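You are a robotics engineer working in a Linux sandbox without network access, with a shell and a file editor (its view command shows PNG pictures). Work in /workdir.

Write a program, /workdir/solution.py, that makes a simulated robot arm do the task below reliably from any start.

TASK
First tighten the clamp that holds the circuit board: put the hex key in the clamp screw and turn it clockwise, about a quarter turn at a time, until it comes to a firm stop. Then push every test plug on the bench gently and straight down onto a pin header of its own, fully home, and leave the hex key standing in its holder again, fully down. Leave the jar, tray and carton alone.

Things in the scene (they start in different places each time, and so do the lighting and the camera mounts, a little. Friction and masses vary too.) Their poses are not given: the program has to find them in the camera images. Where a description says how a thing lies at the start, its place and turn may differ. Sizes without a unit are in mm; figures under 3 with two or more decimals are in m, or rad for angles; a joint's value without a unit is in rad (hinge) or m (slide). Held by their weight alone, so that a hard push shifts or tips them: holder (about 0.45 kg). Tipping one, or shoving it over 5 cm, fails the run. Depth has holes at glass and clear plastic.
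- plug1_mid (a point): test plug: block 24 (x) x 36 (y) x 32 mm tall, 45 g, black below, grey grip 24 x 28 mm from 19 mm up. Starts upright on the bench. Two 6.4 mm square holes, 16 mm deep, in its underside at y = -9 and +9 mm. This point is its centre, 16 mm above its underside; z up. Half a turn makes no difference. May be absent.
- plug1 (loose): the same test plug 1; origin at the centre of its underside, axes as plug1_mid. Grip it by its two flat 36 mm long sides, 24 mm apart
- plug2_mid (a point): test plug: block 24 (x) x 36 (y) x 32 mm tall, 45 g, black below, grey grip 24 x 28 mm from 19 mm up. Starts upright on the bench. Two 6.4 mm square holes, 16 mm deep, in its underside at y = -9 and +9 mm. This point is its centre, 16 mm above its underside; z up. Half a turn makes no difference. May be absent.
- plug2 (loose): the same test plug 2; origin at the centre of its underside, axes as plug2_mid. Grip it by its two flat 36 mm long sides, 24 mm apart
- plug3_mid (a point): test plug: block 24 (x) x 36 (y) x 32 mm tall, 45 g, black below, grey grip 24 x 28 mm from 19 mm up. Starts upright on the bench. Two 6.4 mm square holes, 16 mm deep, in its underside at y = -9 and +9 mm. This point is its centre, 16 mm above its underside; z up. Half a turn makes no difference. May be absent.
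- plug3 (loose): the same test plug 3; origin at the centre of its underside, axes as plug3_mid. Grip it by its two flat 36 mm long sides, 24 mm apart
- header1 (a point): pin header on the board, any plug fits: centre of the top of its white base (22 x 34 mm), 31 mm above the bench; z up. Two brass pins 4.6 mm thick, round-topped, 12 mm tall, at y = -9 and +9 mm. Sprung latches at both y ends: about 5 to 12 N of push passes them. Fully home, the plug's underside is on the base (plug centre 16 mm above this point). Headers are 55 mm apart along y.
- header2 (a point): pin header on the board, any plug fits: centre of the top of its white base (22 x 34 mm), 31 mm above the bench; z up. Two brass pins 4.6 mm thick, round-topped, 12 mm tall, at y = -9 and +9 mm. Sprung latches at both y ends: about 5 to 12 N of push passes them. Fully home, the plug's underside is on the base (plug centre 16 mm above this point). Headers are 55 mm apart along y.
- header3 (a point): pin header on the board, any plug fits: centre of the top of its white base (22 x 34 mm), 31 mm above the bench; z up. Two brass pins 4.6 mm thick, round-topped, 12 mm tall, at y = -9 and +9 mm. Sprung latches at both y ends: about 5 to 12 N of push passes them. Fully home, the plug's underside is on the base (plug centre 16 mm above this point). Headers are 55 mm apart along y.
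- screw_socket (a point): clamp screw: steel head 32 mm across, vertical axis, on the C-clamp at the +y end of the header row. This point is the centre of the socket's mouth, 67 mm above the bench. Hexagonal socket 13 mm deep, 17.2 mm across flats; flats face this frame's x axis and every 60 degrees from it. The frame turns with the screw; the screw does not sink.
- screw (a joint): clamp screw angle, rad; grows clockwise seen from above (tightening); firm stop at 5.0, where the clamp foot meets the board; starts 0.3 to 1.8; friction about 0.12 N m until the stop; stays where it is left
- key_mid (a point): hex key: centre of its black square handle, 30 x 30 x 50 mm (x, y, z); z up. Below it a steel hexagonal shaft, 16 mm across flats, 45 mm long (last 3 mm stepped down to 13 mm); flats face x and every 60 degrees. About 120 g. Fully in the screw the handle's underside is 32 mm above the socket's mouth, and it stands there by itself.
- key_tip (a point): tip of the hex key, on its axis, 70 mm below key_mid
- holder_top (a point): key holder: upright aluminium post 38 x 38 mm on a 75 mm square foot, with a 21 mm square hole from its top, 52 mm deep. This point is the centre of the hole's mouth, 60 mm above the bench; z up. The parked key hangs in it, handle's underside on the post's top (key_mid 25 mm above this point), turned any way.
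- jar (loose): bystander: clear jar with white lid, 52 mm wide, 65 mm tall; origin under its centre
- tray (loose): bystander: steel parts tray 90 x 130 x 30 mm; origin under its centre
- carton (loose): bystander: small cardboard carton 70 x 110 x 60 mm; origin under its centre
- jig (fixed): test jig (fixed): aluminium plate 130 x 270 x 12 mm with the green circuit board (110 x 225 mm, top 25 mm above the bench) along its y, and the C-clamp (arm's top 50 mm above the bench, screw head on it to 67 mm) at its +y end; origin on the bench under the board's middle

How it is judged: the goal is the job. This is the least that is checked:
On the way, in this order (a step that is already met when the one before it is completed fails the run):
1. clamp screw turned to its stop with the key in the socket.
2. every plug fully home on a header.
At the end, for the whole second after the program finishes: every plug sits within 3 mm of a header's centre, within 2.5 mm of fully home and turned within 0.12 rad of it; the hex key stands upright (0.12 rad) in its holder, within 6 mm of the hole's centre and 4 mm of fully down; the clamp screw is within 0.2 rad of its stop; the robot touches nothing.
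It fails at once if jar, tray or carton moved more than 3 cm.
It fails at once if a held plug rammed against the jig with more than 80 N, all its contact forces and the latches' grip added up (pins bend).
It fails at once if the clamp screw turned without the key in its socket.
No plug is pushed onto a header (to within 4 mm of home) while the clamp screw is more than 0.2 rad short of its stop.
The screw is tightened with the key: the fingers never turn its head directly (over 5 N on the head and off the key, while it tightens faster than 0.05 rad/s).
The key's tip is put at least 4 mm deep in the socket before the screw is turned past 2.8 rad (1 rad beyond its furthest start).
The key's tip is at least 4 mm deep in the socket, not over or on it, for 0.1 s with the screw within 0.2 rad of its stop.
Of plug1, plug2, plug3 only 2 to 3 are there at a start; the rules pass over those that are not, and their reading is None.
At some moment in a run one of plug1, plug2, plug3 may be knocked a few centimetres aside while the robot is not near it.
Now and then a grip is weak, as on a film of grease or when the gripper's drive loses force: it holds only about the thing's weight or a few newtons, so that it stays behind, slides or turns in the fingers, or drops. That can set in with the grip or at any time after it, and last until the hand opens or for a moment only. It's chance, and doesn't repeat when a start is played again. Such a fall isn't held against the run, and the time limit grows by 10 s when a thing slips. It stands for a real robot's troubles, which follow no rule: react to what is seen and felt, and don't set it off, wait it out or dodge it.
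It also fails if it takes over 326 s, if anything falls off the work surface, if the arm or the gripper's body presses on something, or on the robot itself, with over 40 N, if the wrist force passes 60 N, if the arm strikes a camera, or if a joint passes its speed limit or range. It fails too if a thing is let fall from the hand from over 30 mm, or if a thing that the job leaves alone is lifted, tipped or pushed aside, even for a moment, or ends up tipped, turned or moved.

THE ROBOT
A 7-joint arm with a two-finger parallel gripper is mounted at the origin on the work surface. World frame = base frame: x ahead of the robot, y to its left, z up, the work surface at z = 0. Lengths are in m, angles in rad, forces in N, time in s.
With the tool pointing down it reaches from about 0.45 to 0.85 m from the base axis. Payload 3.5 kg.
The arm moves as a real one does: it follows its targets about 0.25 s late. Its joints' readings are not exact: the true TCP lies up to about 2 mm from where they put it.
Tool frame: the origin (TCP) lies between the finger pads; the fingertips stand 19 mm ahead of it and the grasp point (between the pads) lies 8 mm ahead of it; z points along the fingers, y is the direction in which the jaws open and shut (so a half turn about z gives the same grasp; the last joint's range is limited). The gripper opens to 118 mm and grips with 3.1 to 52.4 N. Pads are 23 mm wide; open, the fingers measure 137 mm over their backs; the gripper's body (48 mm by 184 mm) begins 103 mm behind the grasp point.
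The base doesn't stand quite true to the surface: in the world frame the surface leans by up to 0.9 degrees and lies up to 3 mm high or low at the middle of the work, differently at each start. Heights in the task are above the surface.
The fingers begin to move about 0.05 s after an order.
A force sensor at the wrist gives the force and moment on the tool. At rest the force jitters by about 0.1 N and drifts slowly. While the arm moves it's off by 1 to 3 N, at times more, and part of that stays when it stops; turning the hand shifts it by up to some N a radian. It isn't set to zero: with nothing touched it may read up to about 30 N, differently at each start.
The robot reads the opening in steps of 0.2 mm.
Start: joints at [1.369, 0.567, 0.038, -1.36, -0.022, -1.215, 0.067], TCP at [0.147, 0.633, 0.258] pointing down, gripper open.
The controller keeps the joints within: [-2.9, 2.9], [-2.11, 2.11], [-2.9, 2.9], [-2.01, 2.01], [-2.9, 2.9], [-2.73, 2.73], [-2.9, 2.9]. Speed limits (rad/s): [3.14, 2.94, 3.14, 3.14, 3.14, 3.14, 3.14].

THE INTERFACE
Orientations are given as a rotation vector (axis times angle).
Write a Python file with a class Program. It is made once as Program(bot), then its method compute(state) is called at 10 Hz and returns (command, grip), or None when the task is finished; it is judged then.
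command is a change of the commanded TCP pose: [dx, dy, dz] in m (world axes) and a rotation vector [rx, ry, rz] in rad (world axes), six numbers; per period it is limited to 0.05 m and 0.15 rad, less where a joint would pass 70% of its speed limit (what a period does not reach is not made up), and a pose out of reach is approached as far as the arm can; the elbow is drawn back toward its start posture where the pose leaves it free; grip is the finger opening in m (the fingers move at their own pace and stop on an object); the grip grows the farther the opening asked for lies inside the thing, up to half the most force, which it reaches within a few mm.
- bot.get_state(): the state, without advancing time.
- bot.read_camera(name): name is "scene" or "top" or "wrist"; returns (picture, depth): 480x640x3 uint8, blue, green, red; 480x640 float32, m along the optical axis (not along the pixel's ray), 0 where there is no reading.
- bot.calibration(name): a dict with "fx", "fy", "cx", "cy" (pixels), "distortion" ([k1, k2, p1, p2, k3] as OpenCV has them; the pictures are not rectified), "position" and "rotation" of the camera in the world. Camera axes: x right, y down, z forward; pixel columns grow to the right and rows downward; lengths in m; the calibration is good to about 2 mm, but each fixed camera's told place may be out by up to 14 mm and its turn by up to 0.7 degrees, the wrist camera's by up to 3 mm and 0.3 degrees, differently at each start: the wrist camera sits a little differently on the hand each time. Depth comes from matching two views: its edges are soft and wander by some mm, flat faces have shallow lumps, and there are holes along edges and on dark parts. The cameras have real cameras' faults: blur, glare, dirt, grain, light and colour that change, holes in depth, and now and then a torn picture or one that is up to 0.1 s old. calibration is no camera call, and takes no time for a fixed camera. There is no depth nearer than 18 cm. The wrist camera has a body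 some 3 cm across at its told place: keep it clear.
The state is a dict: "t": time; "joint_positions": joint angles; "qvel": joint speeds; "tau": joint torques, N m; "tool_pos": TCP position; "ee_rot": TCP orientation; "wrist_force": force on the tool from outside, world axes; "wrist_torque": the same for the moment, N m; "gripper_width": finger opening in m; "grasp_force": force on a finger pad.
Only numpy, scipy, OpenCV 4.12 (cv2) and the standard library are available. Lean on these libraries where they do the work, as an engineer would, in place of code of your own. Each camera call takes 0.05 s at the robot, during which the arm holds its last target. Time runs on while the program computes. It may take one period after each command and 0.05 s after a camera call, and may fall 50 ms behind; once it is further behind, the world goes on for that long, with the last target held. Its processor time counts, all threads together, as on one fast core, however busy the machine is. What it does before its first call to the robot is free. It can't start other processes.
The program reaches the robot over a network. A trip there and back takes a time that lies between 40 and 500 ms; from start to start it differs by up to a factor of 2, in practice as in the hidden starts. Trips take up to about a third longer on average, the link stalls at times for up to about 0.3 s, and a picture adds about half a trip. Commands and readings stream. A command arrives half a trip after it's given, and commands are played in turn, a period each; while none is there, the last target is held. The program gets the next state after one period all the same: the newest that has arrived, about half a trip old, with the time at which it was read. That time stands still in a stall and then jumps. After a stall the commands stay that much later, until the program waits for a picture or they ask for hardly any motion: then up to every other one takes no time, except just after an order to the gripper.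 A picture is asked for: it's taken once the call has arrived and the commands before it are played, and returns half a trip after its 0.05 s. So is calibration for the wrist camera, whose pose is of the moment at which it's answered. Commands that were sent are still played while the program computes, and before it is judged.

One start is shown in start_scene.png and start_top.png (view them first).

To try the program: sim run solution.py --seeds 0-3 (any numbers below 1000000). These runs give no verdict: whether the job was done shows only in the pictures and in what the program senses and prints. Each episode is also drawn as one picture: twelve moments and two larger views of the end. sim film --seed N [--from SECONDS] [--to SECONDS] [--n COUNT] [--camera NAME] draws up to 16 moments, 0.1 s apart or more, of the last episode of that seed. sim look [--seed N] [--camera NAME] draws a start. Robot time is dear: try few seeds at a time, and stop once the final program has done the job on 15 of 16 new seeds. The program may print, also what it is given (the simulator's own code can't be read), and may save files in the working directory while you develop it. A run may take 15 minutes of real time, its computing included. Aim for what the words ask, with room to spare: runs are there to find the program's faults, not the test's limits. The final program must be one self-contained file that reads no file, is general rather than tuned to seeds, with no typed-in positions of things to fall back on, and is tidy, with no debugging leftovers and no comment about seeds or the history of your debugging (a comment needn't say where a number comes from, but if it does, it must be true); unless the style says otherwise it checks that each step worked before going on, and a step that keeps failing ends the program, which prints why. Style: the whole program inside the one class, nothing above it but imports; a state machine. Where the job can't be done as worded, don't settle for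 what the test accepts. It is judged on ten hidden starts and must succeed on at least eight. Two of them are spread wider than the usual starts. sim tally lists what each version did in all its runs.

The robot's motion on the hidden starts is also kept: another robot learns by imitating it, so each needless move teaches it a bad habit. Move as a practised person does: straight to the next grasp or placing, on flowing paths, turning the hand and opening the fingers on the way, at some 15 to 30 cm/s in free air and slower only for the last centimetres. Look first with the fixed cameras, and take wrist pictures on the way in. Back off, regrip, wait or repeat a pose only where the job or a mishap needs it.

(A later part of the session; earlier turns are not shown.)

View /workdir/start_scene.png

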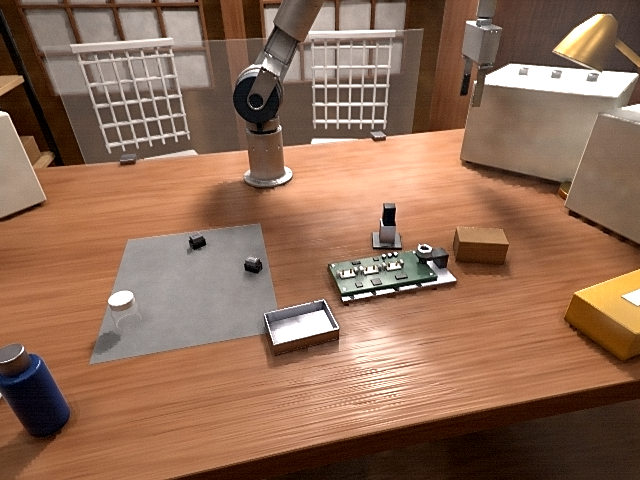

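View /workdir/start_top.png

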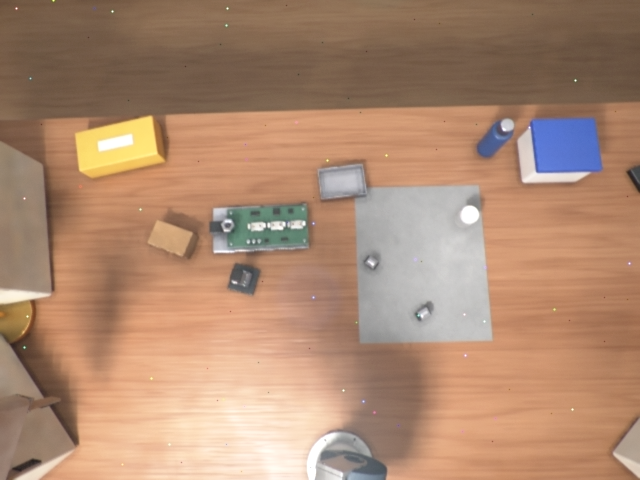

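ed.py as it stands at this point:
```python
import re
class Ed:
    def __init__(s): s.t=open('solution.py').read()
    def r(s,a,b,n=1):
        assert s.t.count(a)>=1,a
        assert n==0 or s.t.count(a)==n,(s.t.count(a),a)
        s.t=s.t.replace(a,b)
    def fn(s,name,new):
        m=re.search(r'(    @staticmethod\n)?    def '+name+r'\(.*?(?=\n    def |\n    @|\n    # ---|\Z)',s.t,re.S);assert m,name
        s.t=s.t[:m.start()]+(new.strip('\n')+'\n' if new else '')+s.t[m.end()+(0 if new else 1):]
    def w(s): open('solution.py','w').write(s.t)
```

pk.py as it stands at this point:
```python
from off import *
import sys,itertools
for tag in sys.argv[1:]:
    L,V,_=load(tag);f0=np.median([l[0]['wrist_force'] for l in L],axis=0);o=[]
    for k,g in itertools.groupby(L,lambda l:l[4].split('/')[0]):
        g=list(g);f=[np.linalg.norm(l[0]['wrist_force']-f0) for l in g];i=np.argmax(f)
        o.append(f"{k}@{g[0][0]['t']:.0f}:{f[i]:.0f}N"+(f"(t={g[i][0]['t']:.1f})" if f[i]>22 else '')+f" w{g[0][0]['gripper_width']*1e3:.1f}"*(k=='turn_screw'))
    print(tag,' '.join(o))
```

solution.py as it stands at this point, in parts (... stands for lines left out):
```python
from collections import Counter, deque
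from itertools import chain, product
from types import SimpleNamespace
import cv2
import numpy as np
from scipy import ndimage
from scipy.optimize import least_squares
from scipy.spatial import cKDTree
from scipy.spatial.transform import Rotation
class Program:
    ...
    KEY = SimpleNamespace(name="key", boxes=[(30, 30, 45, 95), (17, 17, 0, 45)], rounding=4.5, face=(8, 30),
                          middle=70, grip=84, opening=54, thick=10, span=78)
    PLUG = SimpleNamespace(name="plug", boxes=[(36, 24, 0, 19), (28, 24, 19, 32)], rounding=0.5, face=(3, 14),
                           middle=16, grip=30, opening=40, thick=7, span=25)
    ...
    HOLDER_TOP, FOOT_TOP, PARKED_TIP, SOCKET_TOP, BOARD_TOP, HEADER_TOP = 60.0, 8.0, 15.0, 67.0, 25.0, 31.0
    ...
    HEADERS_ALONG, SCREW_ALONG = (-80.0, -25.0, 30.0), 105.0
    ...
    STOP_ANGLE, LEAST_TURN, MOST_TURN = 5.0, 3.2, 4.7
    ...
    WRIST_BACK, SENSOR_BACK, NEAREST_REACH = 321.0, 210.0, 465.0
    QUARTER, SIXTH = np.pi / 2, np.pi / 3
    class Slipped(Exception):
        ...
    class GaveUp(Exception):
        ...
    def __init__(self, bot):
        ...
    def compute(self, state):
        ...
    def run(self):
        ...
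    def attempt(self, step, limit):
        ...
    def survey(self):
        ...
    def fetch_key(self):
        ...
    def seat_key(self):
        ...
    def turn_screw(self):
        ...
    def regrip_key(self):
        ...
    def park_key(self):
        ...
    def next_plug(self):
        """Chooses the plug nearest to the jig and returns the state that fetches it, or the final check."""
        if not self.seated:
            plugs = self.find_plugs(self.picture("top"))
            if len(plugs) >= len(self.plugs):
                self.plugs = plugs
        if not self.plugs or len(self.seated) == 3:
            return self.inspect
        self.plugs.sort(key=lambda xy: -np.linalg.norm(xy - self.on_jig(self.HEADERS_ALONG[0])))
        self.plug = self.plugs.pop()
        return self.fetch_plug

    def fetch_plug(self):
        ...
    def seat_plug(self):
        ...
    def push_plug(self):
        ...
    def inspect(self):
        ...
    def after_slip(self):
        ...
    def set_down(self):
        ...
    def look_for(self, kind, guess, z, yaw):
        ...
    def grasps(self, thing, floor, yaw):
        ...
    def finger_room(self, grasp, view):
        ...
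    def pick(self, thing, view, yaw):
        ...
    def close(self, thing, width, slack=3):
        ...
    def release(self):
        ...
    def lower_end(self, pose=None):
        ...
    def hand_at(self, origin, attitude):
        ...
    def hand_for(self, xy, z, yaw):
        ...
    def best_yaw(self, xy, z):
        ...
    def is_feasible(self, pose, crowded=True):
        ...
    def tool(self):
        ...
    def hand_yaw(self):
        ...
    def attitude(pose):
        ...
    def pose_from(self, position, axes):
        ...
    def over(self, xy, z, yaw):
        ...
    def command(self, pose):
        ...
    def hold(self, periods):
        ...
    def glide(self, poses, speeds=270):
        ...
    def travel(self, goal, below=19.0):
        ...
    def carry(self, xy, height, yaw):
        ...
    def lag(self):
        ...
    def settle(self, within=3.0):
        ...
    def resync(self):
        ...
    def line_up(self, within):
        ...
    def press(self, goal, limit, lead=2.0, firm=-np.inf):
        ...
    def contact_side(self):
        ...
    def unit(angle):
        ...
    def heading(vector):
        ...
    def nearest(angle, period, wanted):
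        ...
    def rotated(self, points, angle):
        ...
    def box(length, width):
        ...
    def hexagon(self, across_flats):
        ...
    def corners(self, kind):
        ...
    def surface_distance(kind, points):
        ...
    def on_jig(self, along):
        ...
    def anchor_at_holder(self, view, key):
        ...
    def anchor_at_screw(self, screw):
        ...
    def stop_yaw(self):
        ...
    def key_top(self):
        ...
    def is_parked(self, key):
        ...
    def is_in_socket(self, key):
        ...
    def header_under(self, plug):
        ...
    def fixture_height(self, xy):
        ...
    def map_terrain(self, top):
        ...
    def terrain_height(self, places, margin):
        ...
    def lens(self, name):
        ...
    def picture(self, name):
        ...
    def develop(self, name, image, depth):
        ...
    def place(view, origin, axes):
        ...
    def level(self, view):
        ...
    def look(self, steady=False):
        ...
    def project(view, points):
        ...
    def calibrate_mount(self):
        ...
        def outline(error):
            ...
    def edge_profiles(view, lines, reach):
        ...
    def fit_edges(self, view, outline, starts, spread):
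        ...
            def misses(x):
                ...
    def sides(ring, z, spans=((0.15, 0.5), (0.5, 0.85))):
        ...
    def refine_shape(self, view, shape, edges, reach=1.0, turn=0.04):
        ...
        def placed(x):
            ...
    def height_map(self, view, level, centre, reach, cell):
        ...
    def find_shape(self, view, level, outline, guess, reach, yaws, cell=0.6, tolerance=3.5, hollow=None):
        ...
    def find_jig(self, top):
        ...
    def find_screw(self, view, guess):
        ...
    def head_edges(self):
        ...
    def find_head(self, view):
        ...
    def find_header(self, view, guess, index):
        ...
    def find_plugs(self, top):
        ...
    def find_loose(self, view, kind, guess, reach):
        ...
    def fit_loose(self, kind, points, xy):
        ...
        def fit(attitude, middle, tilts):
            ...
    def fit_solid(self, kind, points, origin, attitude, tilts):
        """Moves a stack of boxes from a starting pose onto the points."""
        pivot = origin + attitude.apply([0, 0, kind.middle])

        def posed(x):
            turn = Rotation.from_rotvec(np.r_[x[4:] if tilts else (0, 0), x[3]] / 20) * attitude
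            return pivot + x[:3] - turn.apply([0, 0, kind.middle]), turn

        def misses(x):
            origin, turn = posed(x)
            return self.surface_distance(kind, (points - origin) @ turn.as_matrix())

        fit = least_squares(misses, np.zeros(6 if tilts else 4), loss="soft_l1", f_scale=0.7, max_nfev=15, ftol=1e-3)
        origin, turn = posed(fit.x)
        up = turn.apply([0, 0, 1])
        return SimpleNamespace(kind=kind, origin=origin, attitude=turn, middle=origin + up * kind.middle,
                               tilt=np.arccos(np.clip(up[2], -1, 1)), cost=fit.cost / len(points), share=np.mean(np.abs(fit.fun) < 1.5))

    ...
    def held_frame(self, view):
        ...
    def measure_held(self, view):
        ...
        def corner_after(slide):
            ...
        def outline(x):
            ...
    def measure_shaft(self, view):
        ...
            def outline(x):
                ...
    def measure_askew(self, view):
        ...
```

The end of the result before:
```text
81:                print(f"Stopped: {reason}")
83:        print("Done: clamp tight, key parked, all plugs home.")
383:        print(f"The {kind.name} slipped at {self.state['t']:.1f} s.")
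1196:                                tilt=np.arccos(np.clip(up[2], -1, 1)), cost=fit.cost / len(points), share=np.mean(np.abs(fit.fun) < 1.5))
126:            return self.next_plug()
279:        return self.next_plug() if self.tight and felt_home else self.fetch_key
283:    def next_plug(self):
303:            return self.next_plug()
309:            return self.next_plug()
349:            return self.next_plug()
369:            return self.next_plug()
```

```bash
cd /workdir && python3 - <<'E'
from ed import Ed
e=Ed()
e.r("""        if not self.seated:
            plugs = self.find_plugs""","""        if self.plug is None:
            plugs = self.find_plugs""")
e.r("""        up = turn.apply([0, 0, 1])
        return SimpleNamespace(kind=kind, origin=origin, attitude=turn, middle=origin + up * kind.middle,
                               tilt=np.arccos(np.clip(up[2], -1, 1)), cost=fit.cost / len(points), share=np.mean(np.abs(fit.fun) < 1.5))""",
"""        up, share = turn.apply([0, 0, 1]), np.mean(np.abs(fit.fun) < 1.5)
        return SimpleNamespace(kind=kind, origin=origin, attitude=turn, middle=origin + up * kind.middle,
                               tilt=np.arccos(np.clip(up[2], -1, 1)), cost=fit.cost / len(points), share=share)""")
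e.w()
E
cat > aft.py <<'E'

class Program(Logged):
    def press(s,*a,**k):
        f=yield from super().press(*a,**k); print('press',s.name.split('/')[0],round(f,1),round(s.lower_end()[2]-a[0],1)); return f
    def find_head(s,v):
        h=super().find_head(v); print('felt',s.turned,h.yaw-s.stop_yaw()); return h
    def inspect(s):
        n=yield from super().inspect()
        if n is None:
            y=s.jig.yaw
            yield from s.travel(s.over(s.screw.xy-20*s.unit(y),s.screw.floor+150,y))
            v=yield from s.look(True); c=s.find_screw(v,s.screw.xy)
            print('AFTER screw short of stop',s.nearest(c.yaw-s.stop_yaw(),s.SIXTH,0))
            yield from s.travel(s.over(s.holder.xy-22*s.unit(y),s.screw.floor+180,y))
            v=yield from s.look(True); k=s.find_loose(v,s.KEY,s.holder.xy,30)
            print('AFTER key',k.height,k.tilt,k.origin[:2]-s.holder.xy)
        return n
E
python3 mkdev.py h aft.py; sim run dev.py --seeds 104-107 > h.txt; grep -v "^ *==" h.txt | sed -E 's/([0-9]\.[0-9]{3})[0-9]+/\1/g'; python3 pk.py h_0 h_1 h_2 h_3
```

```text
seed 104: ran (109.14 s, 0.91 s of it while the program computed)
  peaks (forces smoothed over 0.04 s; joint_speed as a share of its limit): {'wrist_N': 26.2, 'joint_speed': 0.34}
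  printed:
    LOG /workdir/d/h_1.pkl
    press seat_key -0.1 0.5
    press seat_key 7.9 5.4
    press seat_key 0.1 0.6
    press seat_key 8.3 5.3
    press seat_key -0.4 -0.0
    press seat_key 0.7 0.6
    felt 4.112 -0.019
    press park_key -0.2 0.7
    press park_key 5.9 3.1
    press push_plug 18.7 4.8
    press push_plug 17.5 5.1
    press push_plug 18.2 4.5
    AFTER screw short of stop -0.019
    AFTER key 15.102 0.0 [0.2  0.05]
    Done: clamp tight, key parked, all plugs home.
seed 105: ran (247.49 s, 1.11 s of it while the program computed)
  peaks (forces smoothed over 0.04 s; joint_speed as a share of its limit): {'wrist_N': 21.21, 'joint_speed': 0.43}
  printed:
    LOG /workdir/d/h_3.pkl
    press seat_key 0.1 0.7
    press seat_key 6.6 7.9
    press seat_key 1.6 0.6
    press seat_key 7.3 7.8
    press seat_key 4.7 0.3
    press seat_key 7.3 7.7
    press seat_key 5.1 0.2
    press seat_key 6.1 0.1
    press seat_key -0.1 0.7
    press seat_key 6.3 7.0
    press seat_key 7.2 -0.7
    press seat_key 7.0 -0.7
    press seat_key 0.2 0.7
    press seat_key 6.1 3.9
    press seat_key 0.0 -1.2
    press seat_key 6.6 6.3
    press seat_key 0.7 0.7
    press seat_key 7.6 7.2
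    press seat_key -0.4 0.7
    press seat_key 9.1 6.9
    press seat_key 0.5 0.4
    press seat_key 7.6 4.3
    press seat_key 5.0 -3.3
    press seat_key 6.2 4.2
    press seat_key 0.0 -1.4
    press seat_key 7.2 7.3
    press seat_key 0.3 0.7
    press seat_key 7.2 3.6
    press seat_key 4.8 -4.0
    press seat_key 9.0 3.4
    press seat_key 9.9 -4.3
    press seat_key 10.0 -4.3
    press seat_key 0.0 -0.7
    press seat_key 0.5 0.7
    The key slipped at 163.8 s.
    felt 4.423 -0.033
    press park_key 0.2 0.7
    press park_key 6.6 5.0
    press push_plug 16.6 4.8
    press push_plug 16.6 5.0
    press push_plug 16.1 4.9
    AFTER screw short of stop -0.022
    AFTER key 14.513 0.0 [-0.2  -0.07]
    Done: clamp tight, key parked, all plugs home.
seed 106: ran (106.51 s, 1.28 s of it while the program computed)
  peaks (forces smoothed over 0.04 s; joint_speed as a share of its limit): {'wrist_N': 26.53, 'joint_speed': 0.33}
  printed:
    LOG /workdir/d/h_0.pkl
    press seat_key -0.1 0.6
    press seat_key 0.2 0.7
    felt 2.741 -0.014
    press park_key 0.4 0.7
    press park_key 4.4 3.2
    press push_plug 23.6 4.6
    press push_plug 16.3 5.0
    press push_plug 16.8 5.2
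    AFTER screw short of stop -0.010
    AFTER key 15.236 0.0 [-0.76  0.07]
    Done: clamp tight, key parked, all plugs home.
seed 107: ran (108.49 s, 0.95 s of it while the program computed)
  peaks (forces smoothed over 0.04 s; joint_speed as a share of its limit): {'wrist_N': 20.25, 'joint_speed': 0.34}
  printed:
    LOG /workdir/d/h_2.pkl
    press seat_key 0.3 0.7
    press seat_key 0.2 0.7
    felt 4.112 -0.022
    press park_key -0.0 0.7
    press park_key 8.6 6.3
    press push_plug 17.3 5.1
    press push_plug 17.2 4.9
    press push_plug 17.1 5.1
    AFTER screw short of stop -0.015
    AFTER key 15.681 0.0 [-0.24 -0.07]
    Done: clamp tight, key parked, all plugs home.
seed 104 drawn, picture: /workdir/pics/film_40_104.png
seed 105 drawn, picture: /workdir/pics/film_40_105.png
seed 106 drawn, picture: /workdir/pics/film_40_106.png
seed 107 drawn, picture: /workdir/pics/film_40_107.png
4 run
h_0 fetch_key@1:2N seat_key@6:13N turn_screw@17:11N w29.8 regrip_key@19:10N turn_screw@23:3N w30.6 regrip_key@25:5N turn_screw@29:22N w30.4 park_key@33:18N fetch_plug@45:3N seat_plug@51:2N push_plug@54:26N(t=63.5) fetch_plug@64:27N(t=63.6) seat_plug@69:4N push_plug@73:21N fetch_plug@81:4N seat_plug@87:5N push_plug@91:22N inspect@99:3N
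h_1 fetch_key@1:2N seat_key@6:19N turn_screw@21:11N w29.8 regrip_key@23:16N turn_screw@27:3N w30.4 regrip_key@29:8N turn_screw@33:5N w31.4 regrip_key@37:5N turn_screw@41:14N w30.4 park_key@46:19N fetch_plug@55:3N seat_plug@61:3N push_plug@66:20N fetch_plug@71:5N seat_plug@77:3N push_plug@81:24N(t=86.6) fetch_plug@87:3N seat_plug@92:3N push_plug@96:25N(t=100.9) inspect@101:2N
h_2 fetch_key@1:4N seat_key@6:3N turn_screw@17:5N w29.8 regrip_key@19:5N turn_screw@22:3N w31.8 regrip_key@24:7N turn_screw@28:6N w30.8 regrip_key@33:6N turn_screw@36:4N w31.4 park_key@40:16N fetch_plug@51:4N seat_plug@56:5N push_plug@59:19N fetch_plug@69:3N seat_plug@74:11N push_plug@78:20N fetch_plug@86:3N seat_plug@90:4N push_plug@94:19N inspect@101:2N
h_3 fetch_key@1:4N seat_key@6:21N turn_screw@141:4N w30.4 regrip_key@143:8N turn_screw@145:5N w33.1 regrip_key@147:11N turn_screw@151:9N w33.7 regrip_key@156:7N turn_screw@160:4N w32.0 after_slip@164:2N fetch_key@164:2N turn_screw@168:4N w29.8 park_key@170:11N fetch_plug@181:3N seat_plug@187:4N push_plug@192:20N fetch_plug@201:4N seat_plug@206:4N push_plug@210:20N fetch_plug@218:3N seat_plug@223:5N push_plug@226:19N inspect@234:2N fetch_key@236:3N inspect@239:3N
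```

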